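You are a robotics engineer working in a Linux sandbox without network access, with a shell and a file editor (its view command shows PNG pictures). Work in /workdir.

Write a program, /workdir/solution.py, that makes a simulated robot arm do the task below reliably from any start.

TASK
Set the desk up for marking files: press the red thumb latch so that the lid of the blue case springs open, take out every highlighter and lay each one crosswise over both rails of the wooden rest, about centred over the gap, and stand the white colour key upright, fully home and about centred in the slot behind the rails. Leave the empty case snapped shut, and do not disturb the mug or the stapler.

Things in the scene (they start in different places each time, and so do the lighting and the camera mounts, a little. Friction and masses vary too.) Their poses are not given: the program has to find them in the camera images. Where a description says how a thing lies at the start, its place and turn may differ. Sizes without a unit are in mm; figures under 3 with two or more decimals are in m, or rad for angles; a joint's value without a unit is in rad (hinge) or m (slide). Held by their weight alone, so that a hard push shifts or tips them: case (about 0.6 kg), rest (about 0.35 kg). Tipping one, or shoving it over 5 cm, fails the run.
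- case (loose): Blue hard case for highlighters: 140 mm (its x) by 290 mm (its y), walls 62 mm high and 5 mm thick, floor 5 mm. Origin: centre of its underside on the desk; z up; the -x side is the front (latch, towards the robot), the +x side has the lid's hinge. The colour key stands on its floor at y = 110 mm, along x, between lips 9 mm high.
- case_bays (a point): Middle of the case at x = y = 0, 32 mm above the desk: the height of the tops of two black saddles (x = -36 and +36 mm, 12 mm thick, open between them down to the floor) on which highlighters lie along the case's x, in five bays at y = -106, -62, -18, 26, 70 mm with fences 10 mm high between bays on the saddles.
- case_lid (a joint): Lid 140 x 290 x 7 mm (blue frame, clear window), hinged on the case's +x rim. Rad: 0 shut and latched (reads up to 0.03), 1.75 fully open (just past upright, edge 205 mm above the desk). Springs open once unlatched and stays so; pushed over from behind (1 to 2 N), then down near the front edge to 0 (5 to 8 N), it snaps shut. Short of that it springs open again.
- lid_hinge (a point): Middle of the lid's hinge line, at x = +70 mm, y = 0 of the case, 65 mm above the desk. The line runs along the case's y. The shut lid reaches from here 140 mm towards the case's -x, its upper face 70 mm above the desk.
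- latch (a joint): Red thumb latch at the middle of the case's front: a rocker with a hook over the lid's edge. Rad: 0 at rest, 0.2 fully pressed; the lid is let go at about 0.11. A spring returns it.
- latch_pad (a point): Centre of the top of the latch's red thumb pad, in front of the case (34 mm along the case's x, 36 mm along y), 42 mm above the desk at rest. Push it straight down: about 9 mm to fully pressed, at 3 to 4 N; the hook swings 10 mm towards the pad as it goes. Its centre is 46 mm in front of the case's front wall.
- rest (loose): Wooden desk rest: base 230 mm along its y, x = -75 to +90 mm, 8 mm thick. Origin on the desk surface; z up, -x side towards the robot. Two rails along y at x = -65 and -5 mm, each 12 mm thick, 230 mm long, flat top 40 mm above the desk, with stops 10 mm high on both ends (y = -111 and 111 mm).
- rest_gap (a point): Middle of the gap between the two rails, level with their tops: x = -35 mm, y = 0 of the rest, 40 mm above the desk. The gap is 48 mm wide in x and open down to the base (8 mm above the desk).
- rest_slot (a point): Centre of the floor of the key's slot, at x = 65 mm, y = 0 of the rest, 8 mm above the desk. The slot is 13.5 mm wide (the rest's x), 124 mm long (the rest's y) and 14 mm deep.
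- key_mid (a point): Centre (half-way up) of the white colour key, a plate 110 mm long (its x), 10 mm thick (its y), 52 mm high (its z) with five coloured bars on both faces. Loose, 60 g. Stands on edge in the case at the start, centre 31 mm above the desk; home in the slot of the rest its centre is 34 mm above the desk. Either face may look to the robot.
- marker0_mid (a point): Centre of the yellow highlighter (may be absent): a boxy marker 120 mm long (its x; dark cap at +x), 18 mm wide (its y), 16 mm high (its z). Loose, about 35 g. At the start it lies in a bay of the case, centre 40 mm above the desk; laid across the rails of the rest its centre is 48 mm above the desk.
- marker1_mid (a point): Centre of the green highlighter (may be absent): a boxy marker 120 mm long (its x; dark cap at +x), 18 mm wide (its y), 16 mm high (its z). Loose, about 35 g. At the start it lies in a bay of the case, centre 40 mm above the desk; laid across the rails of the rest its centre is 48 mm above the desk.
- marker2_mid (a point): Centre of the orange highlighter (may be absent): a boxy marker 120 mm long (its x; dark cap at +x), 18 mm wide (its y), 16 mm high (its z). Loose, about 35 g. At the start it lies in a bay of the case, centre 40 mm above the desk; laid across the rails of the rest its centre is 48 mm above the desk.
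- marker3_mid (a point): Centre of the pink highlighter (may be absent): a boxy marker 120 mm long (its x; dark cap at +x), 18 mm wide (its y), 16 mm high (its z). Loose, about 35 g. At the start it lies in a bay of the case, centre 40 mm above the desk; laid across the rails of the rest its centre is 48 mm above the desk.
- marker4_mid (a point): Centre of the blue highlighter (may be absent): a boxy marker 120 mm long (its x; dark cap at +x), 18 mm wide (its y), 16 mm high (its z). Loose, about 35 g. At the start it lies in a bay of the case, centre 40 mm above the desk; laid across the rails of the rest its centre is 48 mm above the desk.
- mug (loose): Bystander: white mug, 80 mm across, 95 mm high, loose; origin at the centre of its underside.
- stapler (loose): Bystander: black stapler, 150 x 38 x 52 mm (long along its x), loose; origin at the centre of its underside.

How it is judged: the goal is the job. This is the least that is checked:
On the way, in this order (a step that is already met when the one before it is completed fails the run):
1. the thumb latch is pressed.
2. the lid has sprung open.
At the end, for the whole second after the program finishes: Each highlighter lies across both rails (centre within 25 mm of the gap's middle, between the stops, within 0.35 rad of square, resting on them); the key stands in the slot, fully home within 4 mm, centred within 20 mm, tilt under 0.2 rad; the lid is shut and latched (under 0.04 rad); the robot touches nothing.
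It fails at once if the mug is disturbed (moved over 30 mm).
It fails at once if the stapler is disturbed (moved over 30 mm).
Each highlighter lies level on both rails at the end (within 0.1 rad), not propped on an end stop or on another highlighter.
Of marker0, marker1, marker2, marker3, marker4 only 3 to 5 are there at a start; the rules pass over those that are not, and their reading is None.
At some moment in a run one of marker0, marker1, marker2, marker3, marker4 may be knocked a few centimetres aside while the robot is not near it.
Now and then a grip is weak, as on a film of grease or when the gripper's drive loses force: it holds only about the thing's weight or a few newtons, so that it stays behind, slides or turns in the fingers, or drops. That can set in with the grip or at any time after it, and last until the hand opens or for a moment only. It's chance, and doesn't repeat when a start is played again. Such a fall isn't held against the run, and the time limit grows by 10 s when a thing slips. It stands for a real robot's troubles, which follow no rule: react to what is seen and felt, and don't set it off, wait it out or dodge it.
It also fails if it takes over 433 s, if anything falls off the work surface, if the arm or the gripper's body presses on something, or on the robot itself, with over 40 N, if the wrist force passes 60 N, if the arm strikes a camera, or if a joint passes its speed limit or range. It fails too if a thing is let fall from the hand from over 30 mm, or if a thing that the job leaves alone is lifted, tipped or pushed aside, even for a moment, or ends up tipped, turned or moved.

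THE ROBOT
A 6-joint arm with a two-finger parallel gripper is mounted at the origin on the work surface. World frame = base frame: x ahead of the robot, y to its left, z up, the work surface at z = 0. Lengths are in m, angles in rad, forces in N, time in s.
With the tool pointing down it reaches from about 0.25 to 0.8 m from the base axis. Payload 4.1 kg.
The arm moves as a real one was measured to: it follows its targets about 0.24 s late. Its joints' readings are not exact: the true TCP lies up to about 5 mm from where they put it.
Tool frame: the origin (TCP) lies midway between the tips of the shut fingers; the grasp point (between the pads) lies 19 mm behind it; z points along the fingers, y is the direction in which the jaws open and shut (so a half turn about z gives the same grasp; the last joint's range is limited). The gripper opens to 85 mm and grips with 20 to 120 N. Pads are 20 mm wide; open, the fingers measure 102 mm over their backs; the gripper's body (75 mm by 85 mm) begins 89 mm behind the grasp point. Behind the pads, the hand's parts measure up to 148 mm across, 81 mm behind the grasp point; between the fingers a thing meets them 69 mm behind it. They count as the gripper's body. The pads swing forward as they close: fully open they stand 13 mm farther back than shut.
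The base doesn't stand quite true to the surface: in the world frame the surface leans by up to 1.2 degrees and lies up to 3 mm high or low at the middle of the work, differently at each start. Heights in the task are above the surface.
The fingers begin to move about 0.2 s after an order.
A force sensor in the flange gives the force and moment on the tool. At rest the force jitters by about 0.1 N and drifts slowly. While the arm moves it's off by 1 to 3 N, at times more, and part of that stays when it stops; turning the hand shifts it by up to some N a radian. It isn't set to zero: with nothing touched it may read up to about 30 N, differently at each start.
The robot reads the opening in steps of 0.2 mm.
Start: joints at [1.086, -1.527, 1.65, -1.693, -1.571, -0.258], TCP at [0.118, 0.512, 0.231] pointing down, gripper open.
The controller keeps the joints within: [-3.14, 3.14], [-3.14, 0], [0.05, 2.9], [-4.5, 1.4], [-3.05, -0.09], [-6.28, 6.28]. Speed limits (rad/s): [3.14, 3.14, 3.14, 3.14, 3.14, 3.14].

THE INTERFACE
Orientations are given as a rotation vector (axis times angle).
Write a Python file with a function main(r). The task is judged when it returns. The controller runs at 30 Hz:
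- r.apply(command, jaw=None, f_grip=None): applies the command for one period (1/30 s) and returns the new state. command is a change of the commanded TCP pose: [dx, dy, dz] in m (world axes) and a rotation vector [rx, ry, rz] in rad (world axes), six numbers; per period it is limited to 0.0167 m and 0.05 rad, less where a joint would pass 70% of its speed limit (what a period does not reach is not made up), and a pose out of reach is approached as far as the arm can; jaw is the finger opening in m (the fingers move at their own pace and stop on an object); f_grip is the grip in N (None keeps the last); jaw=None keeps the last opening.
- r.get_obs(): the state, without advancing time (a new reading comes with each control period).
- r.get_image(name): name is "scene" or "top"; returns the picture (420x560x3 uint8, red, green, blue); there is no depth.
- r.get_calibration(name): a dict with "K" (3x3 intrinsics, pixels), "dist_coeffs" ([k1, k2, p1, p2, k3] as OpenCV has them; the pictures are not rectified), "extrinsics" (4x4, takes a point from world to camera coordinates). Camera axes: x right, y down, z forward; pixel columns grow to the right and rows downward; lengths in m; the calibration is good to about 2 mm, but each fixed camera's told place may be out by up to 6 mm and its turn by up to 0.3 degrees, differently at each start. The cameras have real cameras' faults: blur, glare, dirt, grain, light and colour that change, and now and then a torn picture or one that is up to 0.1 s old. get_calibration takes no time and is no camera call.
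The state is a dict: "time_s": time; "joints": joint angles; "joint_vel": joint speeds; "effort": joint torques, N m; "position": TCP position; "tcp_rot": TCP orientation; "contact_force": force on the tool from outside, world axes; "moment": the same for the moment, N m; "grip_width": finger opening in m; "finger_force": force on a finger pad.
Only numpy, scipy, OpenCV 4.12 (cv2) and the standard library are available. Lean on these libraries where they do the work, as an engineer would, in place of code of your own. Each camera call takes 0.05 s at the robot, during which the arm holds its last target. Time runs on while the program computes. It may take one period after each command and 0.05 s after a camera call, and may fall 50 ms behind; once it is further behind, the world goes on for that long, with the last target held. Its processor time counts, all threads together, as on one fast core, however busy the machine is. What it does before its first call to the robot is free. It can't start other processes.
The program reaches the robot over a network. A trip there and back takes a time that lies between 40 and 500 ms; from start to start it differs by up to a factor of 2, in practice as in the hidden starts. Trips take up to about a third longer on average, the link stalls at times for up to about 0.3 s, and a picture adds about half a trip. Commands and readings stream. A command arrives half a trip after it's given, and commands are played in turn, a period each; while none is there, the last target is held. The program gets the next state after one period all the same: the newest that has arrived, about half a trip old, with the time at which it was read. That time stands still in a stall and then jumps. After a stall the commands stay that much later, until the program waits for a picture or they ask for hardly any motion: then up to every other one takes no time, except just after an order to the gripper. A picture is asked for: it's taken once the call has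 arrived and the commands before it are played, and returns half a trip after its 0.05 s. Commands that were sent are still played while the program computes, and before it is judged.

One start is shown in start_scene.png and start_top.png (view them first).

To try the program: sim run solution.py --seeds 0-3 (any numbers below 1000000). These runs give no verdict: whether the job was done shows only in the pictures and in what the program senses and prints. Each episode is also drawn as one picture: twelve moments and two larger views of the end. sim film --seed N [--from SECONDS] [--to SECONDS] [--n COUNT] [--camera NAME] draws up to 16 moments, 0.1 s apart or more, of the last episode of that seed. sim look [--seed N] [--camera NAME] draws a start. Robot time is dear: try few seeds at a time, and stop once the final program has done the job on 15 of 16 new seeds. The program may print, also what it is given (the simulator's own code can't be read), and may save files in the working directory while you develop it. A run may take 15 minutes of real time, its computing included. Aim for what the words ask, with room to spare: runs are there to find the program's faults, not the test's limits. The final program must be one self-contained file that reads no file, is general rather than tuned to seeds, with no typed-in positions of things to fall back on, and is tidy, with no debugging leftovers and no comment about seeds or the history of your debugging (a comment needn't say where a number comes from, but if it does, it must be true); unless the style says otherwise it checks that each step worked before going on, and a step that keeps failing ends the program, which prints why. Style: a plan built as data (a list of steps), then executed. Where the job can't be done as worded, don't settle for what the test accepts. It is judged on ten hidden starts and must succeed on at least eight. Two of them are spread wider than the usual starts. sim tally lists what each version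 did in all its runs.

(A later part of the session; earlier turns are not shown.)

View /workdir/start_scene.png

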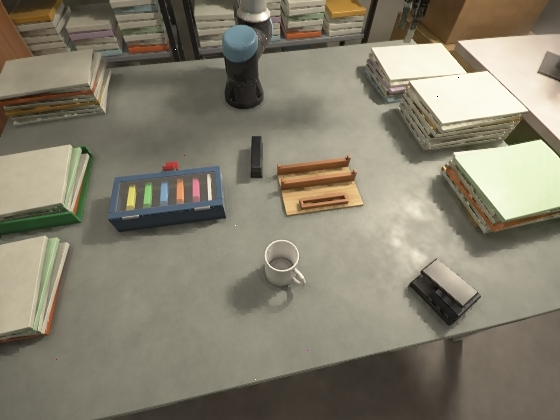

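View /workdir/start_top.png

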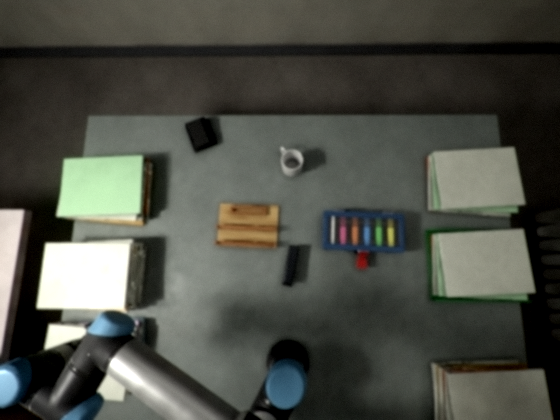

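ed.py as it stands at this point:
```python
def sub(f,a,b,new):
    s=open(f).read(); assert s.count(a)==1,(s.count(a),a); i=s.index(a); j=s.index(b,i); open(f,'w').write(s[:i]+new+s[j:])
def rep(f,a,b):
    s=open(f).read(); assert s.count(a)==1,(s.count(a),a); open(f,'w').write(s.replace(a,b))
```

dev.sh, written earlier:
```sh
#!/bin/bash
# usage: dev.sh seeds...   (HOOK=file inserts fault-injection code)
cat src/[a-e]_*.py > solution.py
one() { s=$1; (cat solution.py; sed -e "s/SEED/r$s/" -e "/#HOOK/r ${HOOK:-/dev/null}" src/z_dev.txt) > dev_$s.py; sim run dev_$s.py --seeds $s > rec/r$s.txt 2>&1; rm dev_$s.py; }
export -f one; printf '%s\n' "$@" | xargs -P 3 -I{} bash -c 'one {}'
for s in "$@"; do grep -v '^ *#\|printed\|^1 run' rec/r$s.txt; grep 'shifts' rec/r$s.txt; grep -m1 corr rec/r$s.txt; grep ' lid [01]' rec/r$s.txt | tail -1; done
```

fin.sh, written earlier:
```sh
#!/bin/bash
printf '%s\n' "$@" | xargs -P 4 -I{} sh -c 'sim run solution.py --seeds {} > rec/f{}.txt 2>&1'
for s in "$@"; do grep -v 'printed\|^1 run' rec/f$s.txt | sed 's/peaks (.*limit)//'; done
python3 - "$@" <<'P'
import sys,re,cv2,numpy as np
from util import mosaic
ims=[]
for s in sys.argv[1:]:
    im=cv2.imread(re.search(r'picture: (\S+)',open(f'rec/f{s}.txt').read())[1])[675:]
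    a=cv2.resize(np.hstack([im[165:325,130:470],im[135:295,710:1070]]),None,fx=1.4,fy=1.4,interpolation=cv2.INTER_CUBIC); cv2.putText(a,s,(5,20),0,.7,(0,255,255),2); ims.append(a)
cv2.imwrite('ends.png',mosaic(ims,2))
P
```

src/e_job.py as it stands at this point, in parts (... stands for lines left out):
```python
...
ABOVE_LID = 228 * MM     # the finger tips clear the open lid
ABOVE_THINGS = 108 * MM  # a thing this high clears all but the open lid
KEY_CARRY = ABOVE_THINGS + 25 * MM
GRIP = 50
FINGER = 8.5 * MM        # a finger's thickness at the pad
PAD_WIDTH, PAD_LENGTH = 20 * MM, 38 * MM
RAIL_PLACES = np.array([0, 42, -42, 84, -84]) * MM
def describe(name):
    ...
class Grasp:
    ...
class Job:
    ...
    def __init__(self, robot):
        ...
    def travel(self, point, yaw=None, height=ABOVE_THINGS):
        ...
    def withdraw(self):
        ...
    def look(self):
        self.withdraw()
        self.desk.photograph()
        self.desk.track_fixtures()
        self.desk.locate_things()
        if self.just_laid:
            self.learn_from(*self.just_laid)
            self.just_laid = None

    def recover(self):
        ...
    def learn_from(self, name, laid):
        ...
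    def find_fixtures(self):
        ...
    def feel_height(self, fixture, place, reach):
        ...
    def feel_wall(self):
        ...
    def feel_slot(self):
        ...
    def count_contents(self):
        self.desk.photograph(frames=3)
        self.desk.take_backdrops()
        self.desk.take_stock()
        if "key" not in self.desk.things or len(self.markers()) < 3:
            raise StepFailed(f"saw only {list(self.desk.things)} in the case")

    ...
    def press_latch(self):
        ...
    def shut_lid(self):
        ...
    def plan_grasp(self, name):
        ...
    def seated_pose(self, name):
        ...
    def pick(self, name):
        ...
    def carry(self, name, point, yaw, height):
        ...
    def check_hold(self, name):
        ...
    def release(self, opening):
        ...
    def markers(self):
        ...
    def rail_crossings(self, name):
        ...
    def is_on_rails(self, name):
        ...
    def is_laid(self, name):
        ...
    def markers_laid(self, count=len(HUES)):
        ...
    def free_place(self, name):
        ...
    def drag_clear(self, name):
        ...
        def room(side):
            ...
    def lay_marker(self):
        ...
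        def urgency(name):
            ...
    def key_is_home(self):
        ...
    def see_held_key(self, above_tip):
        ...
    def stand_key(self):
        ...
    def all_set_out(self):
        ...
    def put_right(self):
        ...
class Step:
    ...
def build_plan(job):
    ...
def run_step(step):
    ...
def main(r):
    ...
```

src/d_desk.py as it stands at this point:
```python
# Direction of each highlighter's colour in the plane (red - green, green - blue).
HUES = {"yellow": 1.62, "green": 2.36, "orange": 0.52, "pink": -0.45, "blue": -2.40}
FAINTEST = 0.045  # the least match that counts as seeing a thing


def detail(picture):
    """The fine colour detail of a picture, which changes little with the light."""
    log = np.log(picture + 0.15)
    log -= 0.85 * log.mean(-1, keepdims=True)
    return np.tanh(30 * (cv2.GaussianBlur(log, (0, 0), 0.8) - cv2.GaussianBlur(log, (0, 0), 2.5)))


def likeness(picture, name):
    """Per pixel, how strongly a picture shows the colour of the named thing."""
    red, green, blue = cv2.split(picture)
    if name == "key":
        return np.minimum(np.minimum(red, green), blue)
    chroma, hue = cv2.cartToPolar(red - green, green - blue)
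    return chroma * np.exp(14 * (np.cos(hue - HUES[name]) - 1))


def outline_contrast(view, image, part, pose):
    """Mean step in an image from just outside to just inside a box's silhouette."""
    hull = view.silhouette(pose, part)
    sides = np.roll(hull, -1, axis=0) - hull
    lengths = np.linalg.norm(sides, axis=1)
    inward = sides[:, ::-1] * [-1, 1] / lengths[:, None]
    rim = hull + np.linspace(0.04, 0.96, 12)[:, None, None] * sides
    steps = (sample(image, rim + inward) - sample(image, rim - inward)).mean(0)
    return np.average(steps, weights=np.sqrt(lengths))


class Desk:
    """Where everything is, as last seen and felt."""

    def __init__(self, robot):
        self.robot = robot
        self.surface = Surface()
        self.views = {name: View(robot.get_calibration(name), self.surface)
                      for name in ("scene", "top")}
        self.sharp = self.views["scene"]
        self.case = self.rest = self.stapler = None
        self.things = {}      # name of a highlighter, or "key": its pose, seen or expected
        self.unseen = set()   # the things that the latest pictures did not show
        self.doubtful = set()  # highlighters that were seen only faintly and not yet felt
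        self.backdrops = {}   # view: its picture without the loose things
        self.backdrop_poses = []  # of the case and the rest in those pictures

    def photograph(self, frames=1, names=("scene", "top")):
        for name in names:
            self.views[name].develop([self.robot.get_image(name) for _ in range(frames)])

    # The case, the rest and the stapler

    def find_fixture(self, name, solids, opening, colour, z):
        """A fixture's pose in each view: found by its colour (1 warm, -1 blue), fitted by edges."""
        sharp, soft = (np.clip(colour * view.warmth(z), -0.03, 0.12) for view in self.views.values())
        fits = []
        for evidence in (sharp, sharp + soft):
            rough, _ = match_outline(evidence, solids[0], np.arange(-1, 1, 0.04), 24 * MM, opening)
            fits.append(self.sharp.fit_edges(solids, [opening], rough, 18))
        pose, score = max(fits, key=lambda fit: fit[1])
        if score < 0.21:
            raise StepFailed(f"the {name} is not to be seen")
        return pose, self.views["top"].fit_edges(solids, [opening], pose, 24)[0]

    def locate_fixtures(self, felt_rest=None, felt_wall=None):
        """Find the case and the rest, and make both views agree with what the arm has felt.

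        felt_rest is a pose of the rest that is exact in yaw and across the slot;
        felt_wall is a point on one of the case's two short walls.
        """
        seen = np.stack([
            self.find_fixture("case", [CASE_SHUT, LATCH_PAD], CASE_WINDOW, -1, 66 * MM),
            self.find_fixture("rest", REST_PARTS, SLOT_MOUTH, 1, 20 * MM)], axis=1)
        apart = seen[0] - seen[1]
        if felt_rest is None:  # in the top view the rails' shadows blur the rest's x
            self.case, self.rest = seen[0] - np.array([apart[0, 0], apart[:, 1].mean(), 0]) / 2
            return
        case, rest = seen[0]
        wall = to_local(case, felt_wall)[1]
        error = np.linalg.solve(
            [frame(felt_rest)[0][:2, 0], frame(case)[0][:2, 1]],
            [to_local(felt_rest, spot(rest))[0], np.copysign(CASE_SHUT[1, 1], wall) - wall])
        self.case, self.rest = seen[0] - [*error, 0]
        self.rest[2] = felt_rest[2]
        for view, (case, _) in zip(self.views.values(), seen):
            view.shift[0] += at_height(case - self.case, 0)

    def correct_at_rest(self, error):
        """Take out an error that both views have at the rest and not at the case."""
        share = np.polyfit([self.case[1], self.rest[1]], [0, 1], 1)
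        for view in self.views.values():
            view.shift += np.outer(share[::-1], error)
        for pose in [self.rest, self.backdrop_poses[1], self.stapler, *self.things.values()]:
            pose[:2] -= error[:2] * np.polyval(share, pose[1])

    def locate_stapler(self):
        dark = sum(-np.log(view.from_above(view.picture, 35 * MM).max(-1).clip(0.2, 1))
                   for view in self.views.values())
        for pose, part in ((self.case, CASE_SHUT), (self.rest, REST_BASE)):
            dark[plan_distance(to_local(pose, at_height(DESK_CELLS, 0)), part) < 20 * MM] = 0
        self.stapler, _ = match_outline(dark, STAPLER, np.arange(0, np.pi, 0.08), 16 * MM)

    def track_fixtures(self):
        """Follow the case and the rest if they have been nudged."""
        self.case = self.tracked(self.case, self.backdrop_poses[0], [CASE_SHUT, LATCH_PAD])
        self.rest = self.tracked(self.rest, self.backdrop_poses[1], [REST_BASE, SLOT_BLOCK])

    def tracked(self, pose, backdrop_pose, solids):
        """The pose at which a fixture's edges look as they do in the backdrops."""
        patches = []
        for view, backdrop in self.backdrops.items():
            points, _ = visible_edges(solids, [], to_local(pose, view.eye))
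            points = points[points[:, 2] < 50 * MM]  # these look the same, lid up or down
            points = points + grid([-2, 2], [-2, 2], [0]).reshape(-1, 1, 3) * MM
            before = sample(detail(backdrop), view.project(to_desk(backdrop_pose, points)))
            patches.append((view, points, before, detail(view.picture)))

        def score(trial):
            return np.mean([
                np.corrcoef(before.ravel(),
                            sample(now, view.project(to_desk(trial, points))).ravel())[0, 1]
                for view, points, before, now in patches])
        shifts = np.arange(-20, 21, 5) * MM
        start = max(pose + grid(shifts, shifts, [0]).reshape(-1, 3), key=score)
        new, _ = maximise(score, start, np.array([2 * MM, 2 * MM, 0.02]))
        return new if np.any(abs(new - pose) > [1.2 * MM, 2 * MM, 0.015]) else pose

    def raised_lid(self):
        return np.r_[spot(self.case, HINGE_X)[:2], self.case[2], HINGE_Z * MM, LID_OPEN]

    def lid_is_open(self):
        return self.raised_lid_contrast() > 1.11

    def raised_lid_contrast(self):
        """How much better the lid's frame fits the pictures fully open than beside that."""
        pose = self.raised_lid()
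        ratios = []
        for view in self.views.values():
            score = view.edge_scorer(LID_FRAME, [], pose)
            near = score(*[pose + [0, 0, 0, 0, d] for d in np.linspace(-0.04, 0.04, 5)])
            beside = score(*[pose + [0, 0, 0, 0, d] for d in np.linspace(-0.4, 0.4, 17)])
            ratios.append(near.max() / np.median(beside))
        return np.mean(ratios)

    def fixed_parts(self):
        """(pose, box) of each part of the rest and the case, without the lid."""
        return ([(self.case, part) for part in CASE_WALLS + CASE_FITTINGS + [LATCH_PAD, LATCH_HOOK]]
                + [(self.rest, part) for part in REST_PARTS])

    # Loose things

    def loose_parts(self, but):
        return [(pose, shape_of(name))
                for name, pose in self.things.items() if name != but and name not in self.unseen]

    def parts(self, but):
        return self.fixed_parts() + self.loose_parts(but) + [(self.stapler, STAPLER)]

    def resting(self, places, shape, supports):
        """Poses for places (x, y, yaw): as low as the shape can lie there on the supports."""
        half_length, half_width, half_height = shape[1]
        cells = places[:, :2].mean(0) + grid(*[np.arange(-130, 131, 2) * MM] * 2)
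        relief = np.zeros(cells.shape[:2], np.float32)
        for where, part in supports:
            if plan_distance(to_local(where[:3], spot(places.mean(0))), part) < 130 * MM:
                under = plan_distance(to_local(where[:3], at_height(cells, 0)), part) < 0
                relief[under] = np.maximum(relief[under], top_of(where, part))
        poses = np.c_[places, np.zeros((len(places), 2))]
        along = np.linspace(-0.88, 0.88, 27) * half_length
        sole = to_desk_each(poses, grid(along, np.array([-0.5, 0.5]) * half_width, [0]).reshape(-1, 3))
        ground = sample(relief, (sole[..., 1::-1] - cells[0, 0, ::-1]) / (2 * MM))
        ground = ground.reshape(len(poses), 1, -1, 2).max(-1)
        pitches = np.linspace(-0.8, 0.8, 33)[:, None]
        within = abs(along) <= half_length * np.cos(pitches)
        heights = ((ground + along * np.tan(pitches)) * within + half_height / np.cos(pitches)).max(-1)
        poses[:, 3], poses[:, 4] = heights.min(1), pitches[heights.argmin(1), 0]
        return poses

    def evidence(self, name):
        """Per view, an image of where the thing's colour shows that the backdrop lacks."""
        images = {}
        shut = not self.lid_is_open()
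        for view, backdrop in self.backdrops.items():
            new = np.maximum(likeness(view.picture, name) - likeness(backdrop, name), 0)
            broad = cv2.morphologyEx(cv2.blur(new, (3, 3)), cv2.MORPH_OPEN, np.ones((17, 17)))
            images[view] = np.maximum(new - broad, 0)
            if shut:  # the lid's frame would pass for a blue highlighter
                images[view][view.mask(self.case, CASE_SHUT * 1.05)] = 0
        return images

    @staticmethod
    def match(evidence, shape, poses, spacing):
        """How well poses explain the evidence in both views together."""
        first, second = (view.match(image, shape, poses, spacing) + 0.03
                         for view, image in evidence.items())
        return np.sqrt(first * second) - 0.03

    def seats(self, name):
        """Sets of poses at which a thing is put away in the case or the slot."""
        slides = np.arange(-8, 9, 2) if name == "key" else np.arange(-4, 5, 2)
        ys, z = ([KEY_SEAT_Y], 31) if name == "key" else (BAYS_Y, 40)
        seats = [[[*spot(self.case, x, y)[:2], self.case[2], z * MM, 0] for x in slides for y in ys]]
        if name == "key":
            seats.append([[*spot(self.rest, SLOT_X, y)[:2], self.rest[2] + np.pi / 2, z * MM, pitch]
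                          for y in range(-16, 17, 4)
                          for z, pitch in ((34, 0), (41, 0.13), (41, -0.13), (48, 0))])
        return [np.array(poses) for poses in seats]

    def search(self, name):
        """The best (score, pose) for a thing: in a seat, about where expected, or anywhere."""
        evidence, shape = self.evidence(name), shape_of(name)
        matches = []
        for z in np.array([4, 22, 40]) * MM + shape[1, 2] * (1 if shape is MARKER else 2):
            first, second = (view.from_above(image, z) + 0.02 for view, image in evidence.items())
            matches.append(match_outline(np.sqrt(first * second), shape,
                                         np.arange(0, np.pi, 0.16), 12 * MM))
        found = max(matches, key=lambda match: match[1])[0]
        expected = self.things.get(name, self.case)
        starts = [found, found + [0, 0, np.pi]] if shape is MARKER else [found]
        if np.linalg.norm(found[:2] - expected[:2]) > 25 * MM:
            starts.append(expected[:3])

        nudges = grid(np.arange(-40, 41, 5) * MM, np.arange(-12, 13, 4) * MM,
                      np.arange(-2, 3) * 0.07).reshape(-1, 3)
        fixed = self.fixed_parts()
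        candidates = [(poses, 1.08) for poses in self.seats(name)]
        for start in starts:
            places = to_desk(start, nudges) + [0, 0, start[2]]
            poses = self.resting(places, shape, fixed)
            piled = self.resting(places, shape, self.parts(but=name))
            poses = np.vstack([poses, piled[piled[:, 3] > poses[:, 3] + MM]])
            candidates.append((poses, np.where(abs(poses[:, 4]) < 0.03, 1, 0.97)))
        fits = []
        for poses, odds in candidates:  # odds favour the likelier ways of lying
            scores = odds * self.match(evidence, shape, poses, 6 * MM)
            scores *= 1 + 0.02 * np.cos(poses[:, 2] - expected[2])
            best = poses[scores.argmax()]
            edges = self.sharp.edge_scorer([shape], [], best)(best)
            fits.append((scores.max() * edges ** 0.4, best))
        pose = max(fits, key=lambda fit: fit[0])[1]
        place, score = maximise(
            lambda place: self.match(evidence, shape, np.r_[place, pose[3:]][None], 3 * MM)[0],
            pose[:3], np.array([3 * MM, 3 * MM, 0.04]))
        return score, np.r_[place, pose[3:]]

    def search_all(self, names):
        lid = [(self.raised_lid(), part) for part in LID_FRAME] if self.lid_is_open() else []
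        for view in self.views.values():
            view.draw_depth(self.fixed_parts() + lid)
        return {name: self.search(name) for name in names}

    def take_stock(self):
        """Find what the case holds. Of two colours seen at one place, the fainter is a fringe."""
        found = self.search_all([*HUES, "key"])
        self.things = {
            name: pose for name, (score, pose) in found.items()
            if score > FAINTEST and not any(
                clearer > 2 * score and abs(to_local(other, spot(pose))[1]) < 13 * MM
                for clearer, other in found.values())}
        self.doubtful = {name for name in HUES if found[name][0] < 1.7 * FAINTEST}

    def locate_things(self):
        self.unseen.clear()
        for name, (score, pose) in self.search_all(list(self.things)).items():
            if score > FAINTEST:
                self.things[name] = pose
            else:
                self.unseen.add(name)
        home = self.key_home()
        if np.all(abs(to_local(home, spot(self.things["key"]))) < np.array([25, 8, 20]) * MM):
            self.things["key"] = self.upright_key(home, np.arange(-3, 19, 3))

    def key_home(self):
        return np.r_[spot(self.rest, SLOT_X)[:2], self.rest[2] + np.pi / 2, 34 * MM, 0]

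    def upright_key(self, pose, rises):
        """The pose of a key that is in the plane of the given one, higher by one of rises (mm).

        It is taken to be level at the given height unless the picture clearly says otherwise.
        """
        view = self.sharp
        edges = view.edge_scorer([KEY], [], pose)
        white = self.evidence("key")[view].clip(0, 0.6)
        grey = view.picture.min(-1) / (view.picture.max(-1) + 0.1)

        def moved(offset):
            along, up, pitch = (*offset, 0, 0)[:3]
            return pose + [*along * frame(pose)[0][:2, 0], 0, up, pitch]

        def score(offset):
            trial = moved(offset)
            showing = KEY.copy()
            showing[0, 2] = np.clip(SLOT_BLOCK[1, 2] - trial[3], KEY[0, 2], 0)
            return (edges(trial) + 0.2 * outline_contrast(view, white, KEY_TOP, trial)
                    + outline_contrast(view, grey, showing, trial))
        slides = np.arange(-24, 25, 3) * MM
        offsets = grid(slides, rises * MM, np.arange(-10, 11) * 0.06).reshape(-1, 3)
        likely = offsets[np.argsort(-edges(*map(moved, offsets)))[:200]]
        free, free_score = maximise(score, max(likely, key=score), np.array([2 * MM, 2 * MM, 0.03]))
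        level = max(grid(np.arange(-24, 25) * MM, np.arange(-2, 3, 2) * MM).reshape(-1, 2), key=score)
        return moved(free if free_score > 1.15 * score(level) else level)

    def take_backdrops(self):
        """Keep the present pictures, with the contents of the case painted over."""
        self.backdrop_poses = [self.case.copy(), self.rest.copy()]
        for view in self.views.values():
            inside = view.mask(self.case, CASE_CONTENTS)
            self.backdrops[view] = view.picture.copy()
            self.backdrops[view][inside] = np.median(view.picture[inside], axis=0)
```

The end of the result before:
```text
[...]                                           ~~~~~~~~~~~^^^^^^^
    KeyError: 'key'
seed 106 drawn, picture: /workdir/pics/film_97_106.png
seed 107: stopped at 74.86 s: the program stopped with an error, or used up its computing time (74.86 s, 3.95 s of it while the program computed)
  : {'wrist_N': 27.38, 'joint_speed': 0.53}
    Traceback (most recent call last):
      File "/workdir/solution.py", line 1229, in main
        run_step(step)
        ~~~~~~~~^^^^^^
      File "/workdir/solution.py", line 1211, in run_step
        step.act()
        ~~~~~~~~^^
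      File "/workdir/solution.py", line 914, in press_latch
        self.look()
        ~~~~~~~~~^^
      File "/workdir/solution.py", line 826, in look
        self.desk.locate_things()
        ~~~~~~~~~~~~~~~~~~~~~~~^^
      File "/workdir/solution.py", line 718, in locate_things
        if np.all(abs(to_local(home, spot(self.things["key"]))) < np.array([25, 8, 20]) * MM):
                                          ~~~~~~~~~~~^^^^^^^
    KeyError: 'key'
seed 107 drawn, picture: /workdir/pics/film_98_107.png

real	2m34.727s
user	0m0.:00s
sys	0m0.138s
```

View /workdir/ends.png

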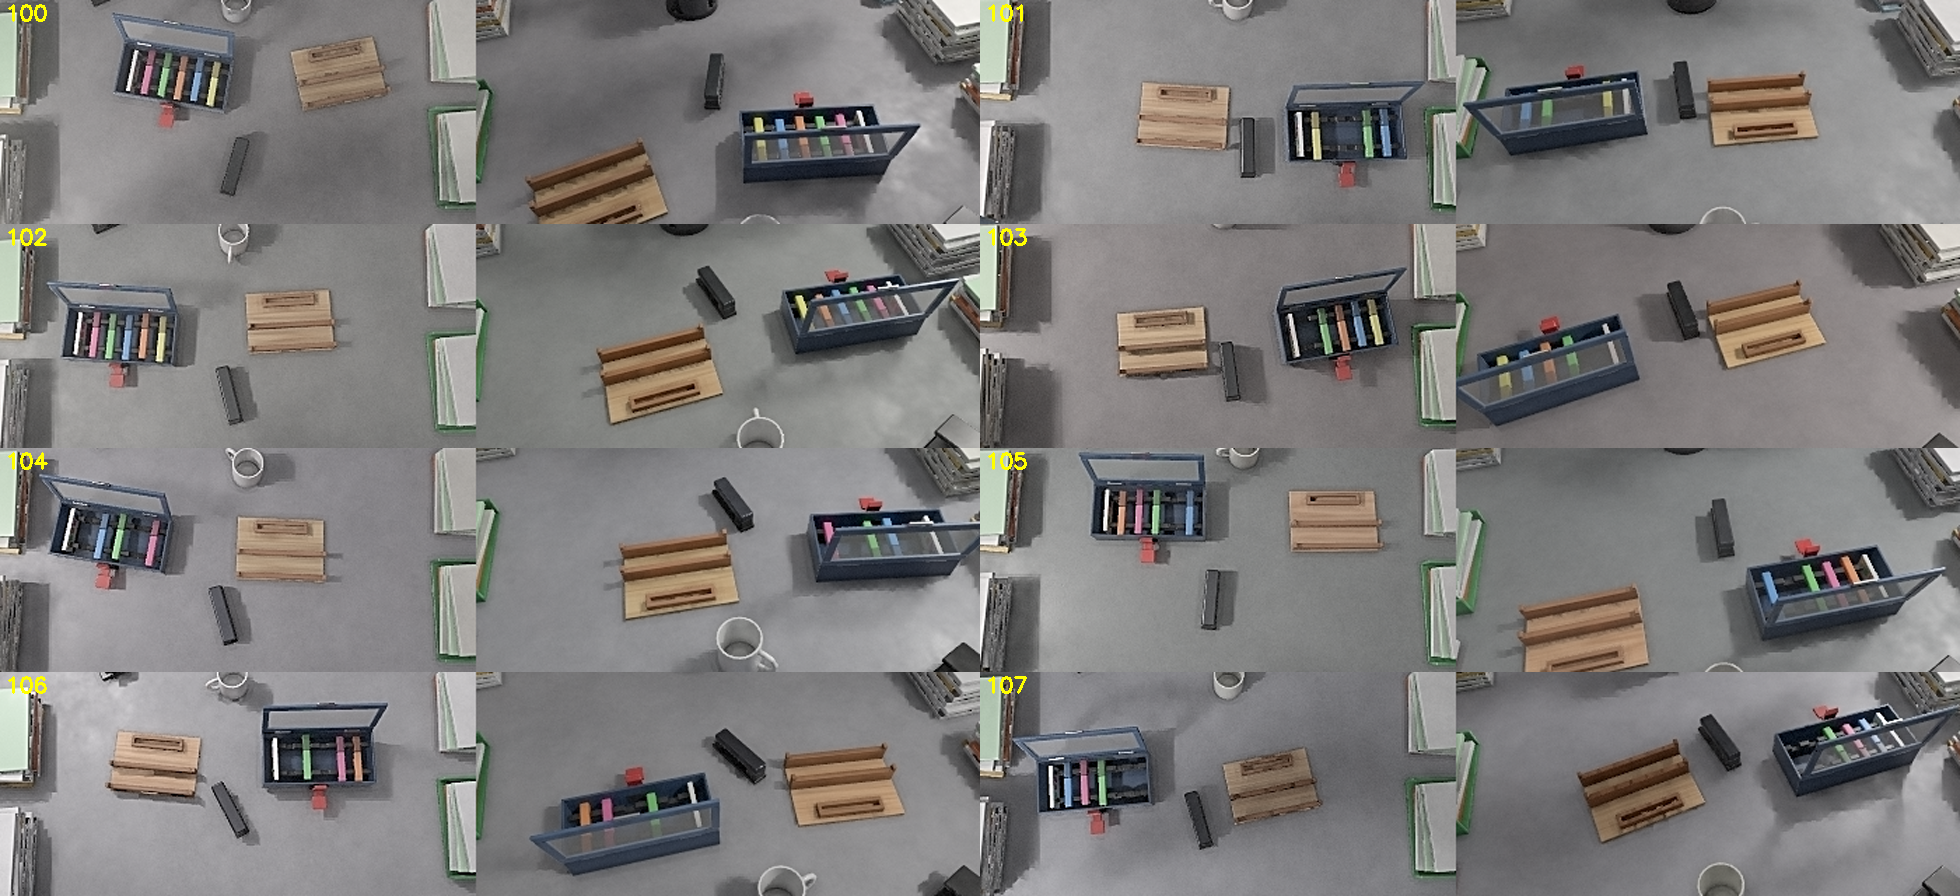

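```bash
cd /workdir; python3 - <<'E'
from ed import *
rep('src/e_job.py',"        self.desk.locate_things()\n","        if self.desk.things:\n            self.desk.locate_things()\n")
rep('src/d_desk.py',"    def locate_things(self):\n","""        if "key" not in self.things or len(self.things) < 4:
            raise StepFailed(f"saw only {list(self.things)} in the case")

    def locate_things(self):
""")
rep('src/d_desk.py','FAINTEST}\n\n        if "key"','FAINTEST}\n        if "key"')
sub('src/e_job.py','        if "key" not in self.desk.things','\n    # The lid','')
E
sed -i 's/im\[165:325,130:470\],im\[135:295,710:1070\]/im[160:320,130:470],im[160:320,710:1070]/' fin.sh; ./dev.sh 106 100; wc -l src/*; grep '(' rec/r106.txt | grep lid; grep -h -A1 held rec/r10[06].txt
```

```text
seed 106: ran (229.12 s, 16.56 s of it while the program computed)
  peaks (forces smoothed over 0.04 s; joint_speed as a share of its limit): {'wrist_N': 21.61, 'joint_speed': 0.56}
    Done: highlighters green, orange, pink laid, key in the slot, case shut.
seed 106 drawn, picture: /workdir/pics/film_100_106.png
    # shifts [array([-2.6, -6.5,  0. ]), array([ 0.9, -5.8,  0. ])] [ 533.8 -199.8  -11.7] [ 534.3  236.9 -121.8]
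    # corr -0.3
    # 225 lid 0.98 g 0.74 R-32,0,48 -0.01| o 0.42 R-29,-41,48 -0.02| p 0.65 R-28,42,48 -0.02| k 1.33 R65,1,32 1.57| R[-1.4  0.2  2. ]
seed 100: ran (320.15 s, 26.34 s of it while the program computed)
  peaks (forces smoothed over 0.04 s; joint_speed as a share of its limit): {'wrist_N': 21.16, 'joint_speed': 0.58}
    Done: highlighters yellow, green, orange, pink, blue laid, key in the slot, case shut.
seed 100 drawn, picture: /workdir/pics/film_99_100.png
    # shifts [array([-2.6,  0. ,  0. ]), array([ -4.9, -12.6,   0. ])] [ 574.8  154.5 -185.3] [ 576.1 -290.5  158.1]
    # corr 0.3
    # 315 lid 0.89 y 0.68 R-39,-84,48 0.00| g 0.68 R-41,-42,48 -0.00| o 0.42 R-38,84,48 -0.02| p 0.60 R-39,1,48 -0.01| b 0.43 R-38,42,48 -0.02| k 0.94 R65,1,34 1.57| C[1.2 0.2 4.7]
  194 src/a_geom.py
  122 src/b_arm.py
  130 src/c_view.py
  315 src/d_desk.py
  473 src/e_job.py
   34 src/z_dev.txt
 1268 total
    # 69 lid 1.51 (y 0.024) g 0.68 C5,27,40 -0.01| o 0.40 C-5,-106,40 -0.00| p 0.61 C-6,-62,40 0.01| (b 0.017) k 1.16 C-1,110,31 -0.01|
    # held [ 65. -62.  57.  65.  48.  57.] exp z 55.0
    # feel 287 24.0 28.3 w7.5 f51
--
    # held [ 65. -53.  55.  65.  57.  55.] exp z 55.0
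    # feel 199 24.0 28.1 w7.5 f51
```

```bash
cd /workdir; ./fin.sh 200 201 202 203 204 205 206 207
```

View /workdir/ends.png

```text
seed 200: ran (298.16 s, 26.8 s of it while the program computed)
  : {'wrist_N': 17.38, 'joint_speed': 0.54}
    Done: highlighters yellow, green, orange, pink, blue laid, key in the slot, case shut.
seed 200 drawn, picture: /workdir/pics/film_104_200.png
seed 201: ran (285.13 s, 26.57 s of it while the program computed)
  : {'wrist_N': 23.18, 'joint_speed': 0.58}
    Done: highlighters yellow, green, orange, pink, blue laid, key in the slot, case shut.
seed 201 drawn, picture: /workdir/pics/film_102_201.png
seed 202: ran (255.02 s, 18.88 s of it while the program computed)
  : {'wrist_N': 20.33, 'joint_speed': 0.57}
    lay highlighter 1: no sound grip on the orange highlighter: 18 mm, 6 N
    Done: highlighters orange, pink, blue laid, key in the slot, case shut.
seed 202 drawn, picture: /workdir/pics/film_101_202.png
seed 203: ran (246.55 s, 16.99 s of it while the program computed)
  : {'wrist_N': 29.32, 'joint_speed': 0.57}
    Done: highlighters orange, pink, blue laid, key in the slot, case shut.
seed 203 drawn, picture: /workdir/pics/film_103_203.png
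seed 204: ran (299.37 s, 26.62 s of it while the program computed)
  : {'wrist_N': 25.21, 'joint_speed': 0.56}
    lay highlighter 2: the blue highlighter slipped out of the fingers
    lay highlighter 2: the pink highlighter slipped out of the fingers
    Done: highlighters yellow, orange, pink, blue laid, key in the slot, case shut.
seed 204 drawn, picture: /workdir/pics/film_105_204.png
seed 205: ran (313.38 s, 26.47 s of it while the program computed)
  : {'wrist_N': 22.83, 'joint_speed': 0.56}
    Done: highlighters yellow, green, orange, pink, blue laid, key in the slot, case shut.
seed 205 drawn, picture: /workdir/pics/film_106_205.png
seed 206: ran (308.08 s, 29.52 s of it while the program computed)
  : {'wrist_N': 21.1, 'joint_speed': 0.57}
    lay highlighter 3: the yellow highlighter slipped out of the fingers
    Done: highlighters yellow, green, orange, pink, blue laid, key in the slot, case shut.
seed 206 drawn, picture: /workdir/pics/film_107_206.png
seed 207: ran (270.63 s, 26.45 s of it while the program computed)
  : {'wrist_N': 22.45, 'joint_speed': 0.57}
    Done: highlighters yellow, green, orange, pink, blue laid, key in the slot, case shut.
seed 207 drawn, picture: /workdir/pics/film_108_207.png
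```

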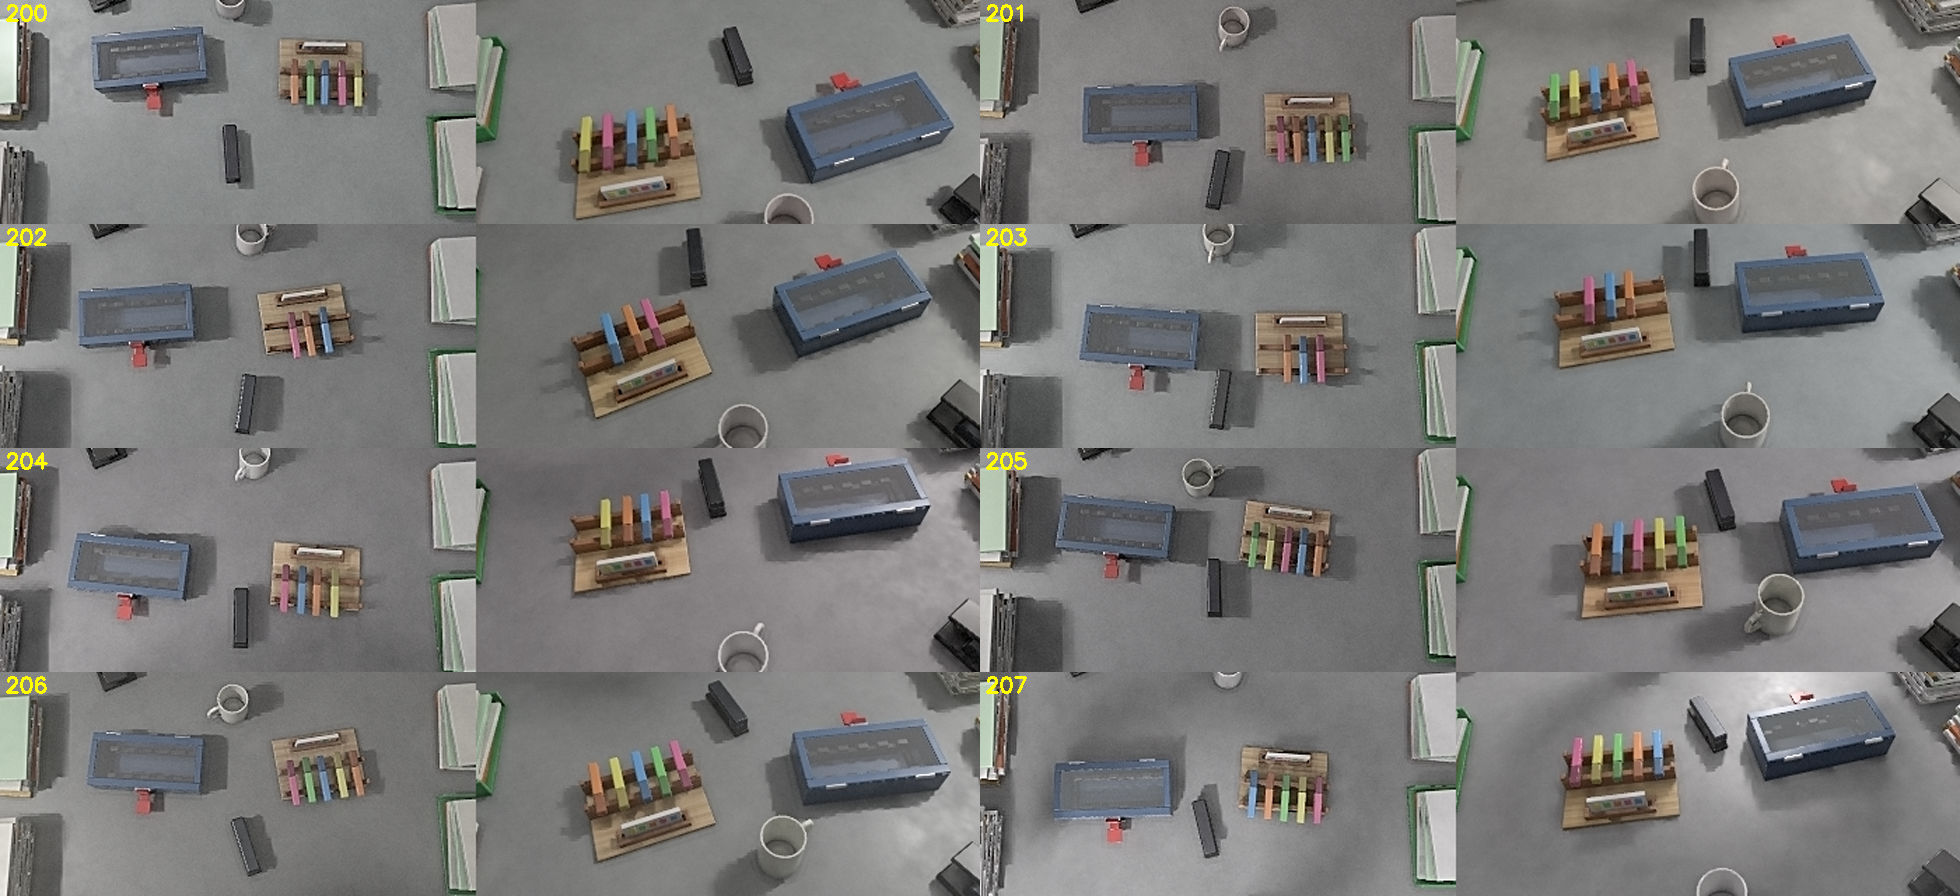

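```bash
cd /workdir; ./fin.sh 208 209 210 211 212 213 214 215; sim tally | tail -8
```

View /workdir/ends.png

```text
seed 208: ran (304.67 s, 26.64 s of it while the program computed)
  : {'wrist_N': 21.29, 'joint_speed': 0.57}
    Done: highlighters yellow, green, orange, pink, blue laid, key in the slot, case shut.
seed 208 drawn, picture: /workdir/pics/film_111_208.png
seed 209: ran (297.17 s, 24.14 s of it while the program computed)
  : {'wrist_N': 20.55, 'joint_speed': 0.56}
    lay highlighter 1: the yellow highlighter slipped out of the fingers
    Done: highlighters yellow, orange, pink, blue laid, key in the slot, case shut.
seed 209 drawn, picture: /workdir/pics/film_110_209.png
seed 210: ran (242.42 s, 16.88 s of it while the program computed)
  : {'wrist_N': 23.09, 'joint_speed': 0.56}
    Done: highlighters yellow, green, blue laid, key in the slot, case shut.
seed 210 drawn, picture: /workdir/pics/film_112_210.png
seed 211: ran (285.29 s, 20.45 s of it while the program computed)
  : {'wrist_N': 19.87, 'joint_speed': 0.58}
    lay highlighter 4: no sound grip on the blue highlighter: 0 mm, 0 N
    Done: highlighters yellow, green, pink laid, key in the slot, case shut.
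seed 211 drawn, picture: /workdir/pics/film_109_211.png
seed 212: ran (284.52 s, 20.81 s of it while the program computed)
  : {'wrist_N': 26.37, 'joint_speed': 0.54}
    Done: highlighters yellow, green, orange, pink laid, key in the slot, case shut.
seed 212 drawn, picture: /workdir/pics/film_113_212.png
seed 213: ran (296.01 s, 23.45 s of it while the program computed)
  : {'wrist_N': 22.78, 'joint_speed': 0.54}
    lay highlighter 1: the orange highlighter slipped out of the fingers
    Done: highlighters yellow, green, orange, pink laid, key in the slot, case shut.
seed 213 drawn, picture: /workdir/pics/film_114_213.png
seed 214: ran (222.32 s, 16.71 s of it while the program computed)
  : {'wrist_N': 28.05, 'joint_speed': 0.55}
    Done: highlighters yellow, pink, blue laid, key in the slot, case shut.
seed 214 drawn, picture: /workdir/pics/film_115_214.png
seed 215: ran (236.32 s, 16.68 s of it while the program computed)
  : {'wrist_N': 18.15, 'joint_speed': 0.57}
    Done: highlighters orange, pink, blue laid, key in the slot, case shut.
seed 215 drawn, picture: /workdir/pics/film_116_215.png
version 25, dev_3.py: 1 runs, on seeds 3; peak wrist force 61 N, highest fall 24 mm, largest shift of a thing to be left alone 0 mm
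version 26, dev_17.py: 1 runs, on seeds 17; peak wrist force 21 N, highest fall 32 mm, largest shift of a thing to be left alone 0 mm
version 27, dev_20.py: 1 runs, on seeds 20; peak wrist force 25 N, highest fall 38 mm, largest shift of a thing to be left alone 0 mm
version 28, probe.py: 36 runs, on seeds 24-59; peak wrist force 0 N, highest fall 0 mm, largest shift of a thing to be left alone 0 mm
version 29, solution.py: 8 runs, on seeds 100-107; peak wrist force 29 N, highest fall 0 mm, largest shift of a thing to be left alone 0 mm
version 30, dev_106.py: 1 runs, on seeds 106; peak wrist force 22 N, highest fall 0 mm, largest shift of a thing to be left alone 0 mm
version 31, dev_100.py: 1 runs, on seeds 100; peak wrist force 21 N, highest fall 0 mm, largest shift of a thing to be left alone 0 mm
version 32, solution.py as it stands: 16 runs, on seeds 200-215; peak wrist force 29 N, highest fall 10 mm, largest shift of a thing to be left alone 0 mm
```

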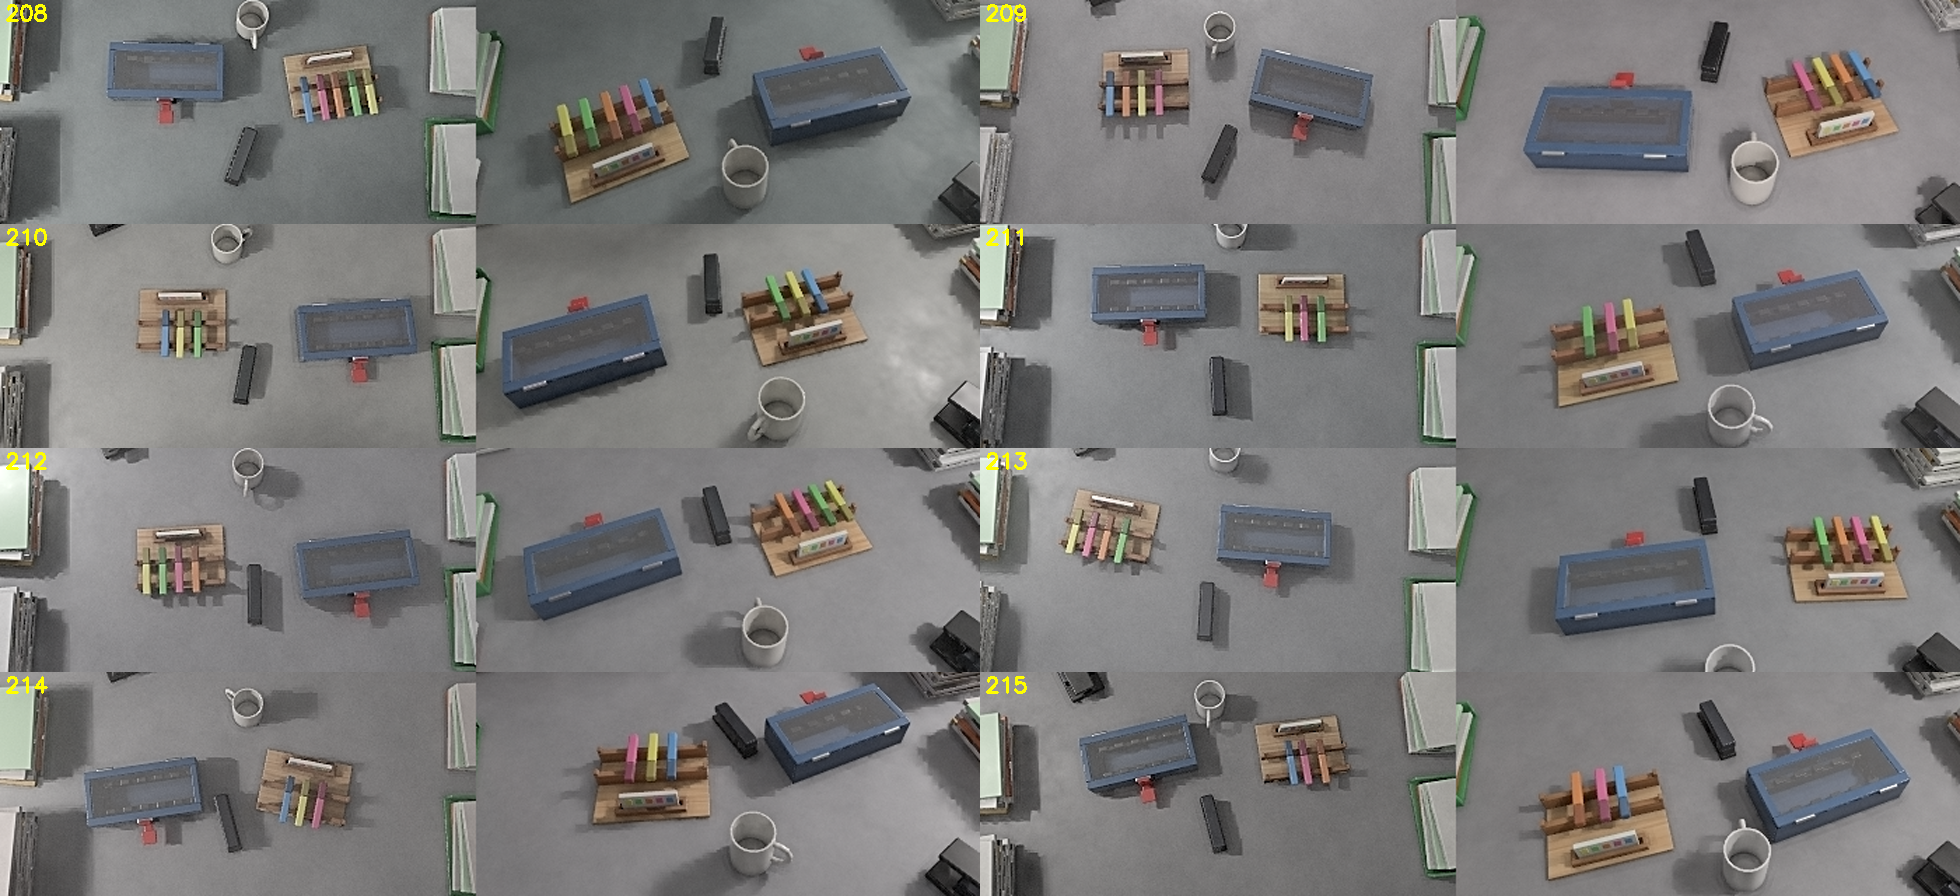

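```bash
cd /workdir; f=$(sim look --seed 211 | awk '{print $2}'); cp $f b.png; grep -n -i 'seed\|pickle\|open(\|print(\|^import\|^from' solution.py; python3 - <<'E'
import re
s=open('solution.py').read()
print([n for n in set(re.findall(r'def (\w+)',s)+re.findall(r'\b[A-Z][A-Z_]{2,}\b',s)) if len(re.findall(r'\b'+n+r'\b',s))<2])
E
sim tally | cut -c1-170 | grep -v probe
```

View /workdir/b.png

```text
12:from collections import Counter
13:from dataclasses import dataclass
14:from functools import partial
15:from typing import Callable
17:import cv2
18:import numpy as np
19:from scipy import optimize
20:from scipy.spatial.transform import Rotation
579:    def lid_is_open(self):
630:        shut = not self.lid_is_open()
695:        lid = [(self.raised_lid(), part) for part in LID_FRAME] if self.lid_is_open() else []
821:                print(error)
1201:        Step("shut the lid", job.shut_lid, lambda: not job.desk.lid_is_open(), job.recover),
1215:            print(f"{step.name}: the pictures do not show it done")
1217:            print(f"{step.name}: {error}")
1232:            print(f"Stopped at '{step.name}': {error}.")
1234:    print(f"Done: highlighters {', '.join(job.markers())} laid, key in the slot, case shut.")
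['MORPH_OPEN', 'main', 'BORDER_REPLICATE', 'INTER_LINEAR']
versions 1-20: 47 runs
version 21, dev_20.py: 1 runs, on seeds 20; peak wrist force 23 N, highest fall 38 mm, largest shift of a thing to be left alone 0 mm
version 22, dev_5.py: 1 runs, on seeds 5; peak wrist force 18 N, highest fall 51 mm, largest shift of a thing to be left alone 0 mm
version 23, dev_15.py: 1 runs, on seeds 15; peak wrist force 25 N, highest fall 37 mm, largest shift of a thing to be left alone 0 mm
version 24, dev_15.py: 1 runs, on seeds 15; peak wrist force 27 N, highest fall 10 mm, largest shift of a thing to be left alone 0 mm
version 25, dev_3.py: 1 runs, on seeds 3; peak wrist force 61 N, highest fall 24 mm, largest shift of a thing to be left alone 0 mm
version 26, dev_17.py: 1 runs, on seeds 17; peak wrist force 21 N, highest fall 32 mm, largest shift of a thing to be left alone 0 mm
version 27, dev_20.py: 1 runs, on seeds 20; peak wrist force 25 N, highest fall 38 mm, largest shift of a thing to be left alone 0 mm
version 29, solution.py: 8 runs, on seeds 100-107; peak wrist force 29 N, highest fall 0 mm, largest shift of a thing to be left alone 0 mm
version 30, dev_106.py: 1 runs, on seeds 106; peak wrist force 22 N, highest fall 0 mm, largest shift of a thing to be left alone 0 mm
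version 31, dev_100.py: 1 runs, on seeds 100; peak wrist force 21 N, highest fall 0 mm, largest shift of a thing to be left alone 0 mm
version 32, solution.py as it stands: 16 runs, on seeds 200-215; peak wrist force 29 N, highest fall 10 mm, largest shift of a thing to be left alone 0 mm
```

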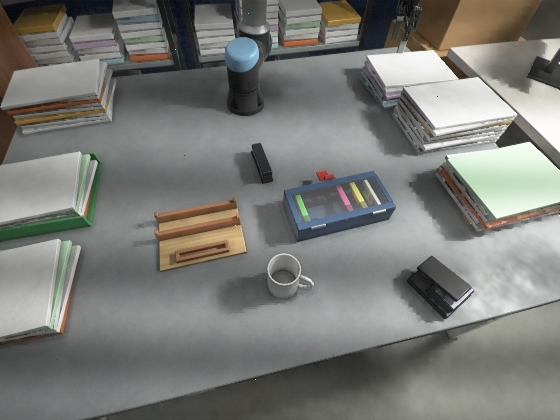

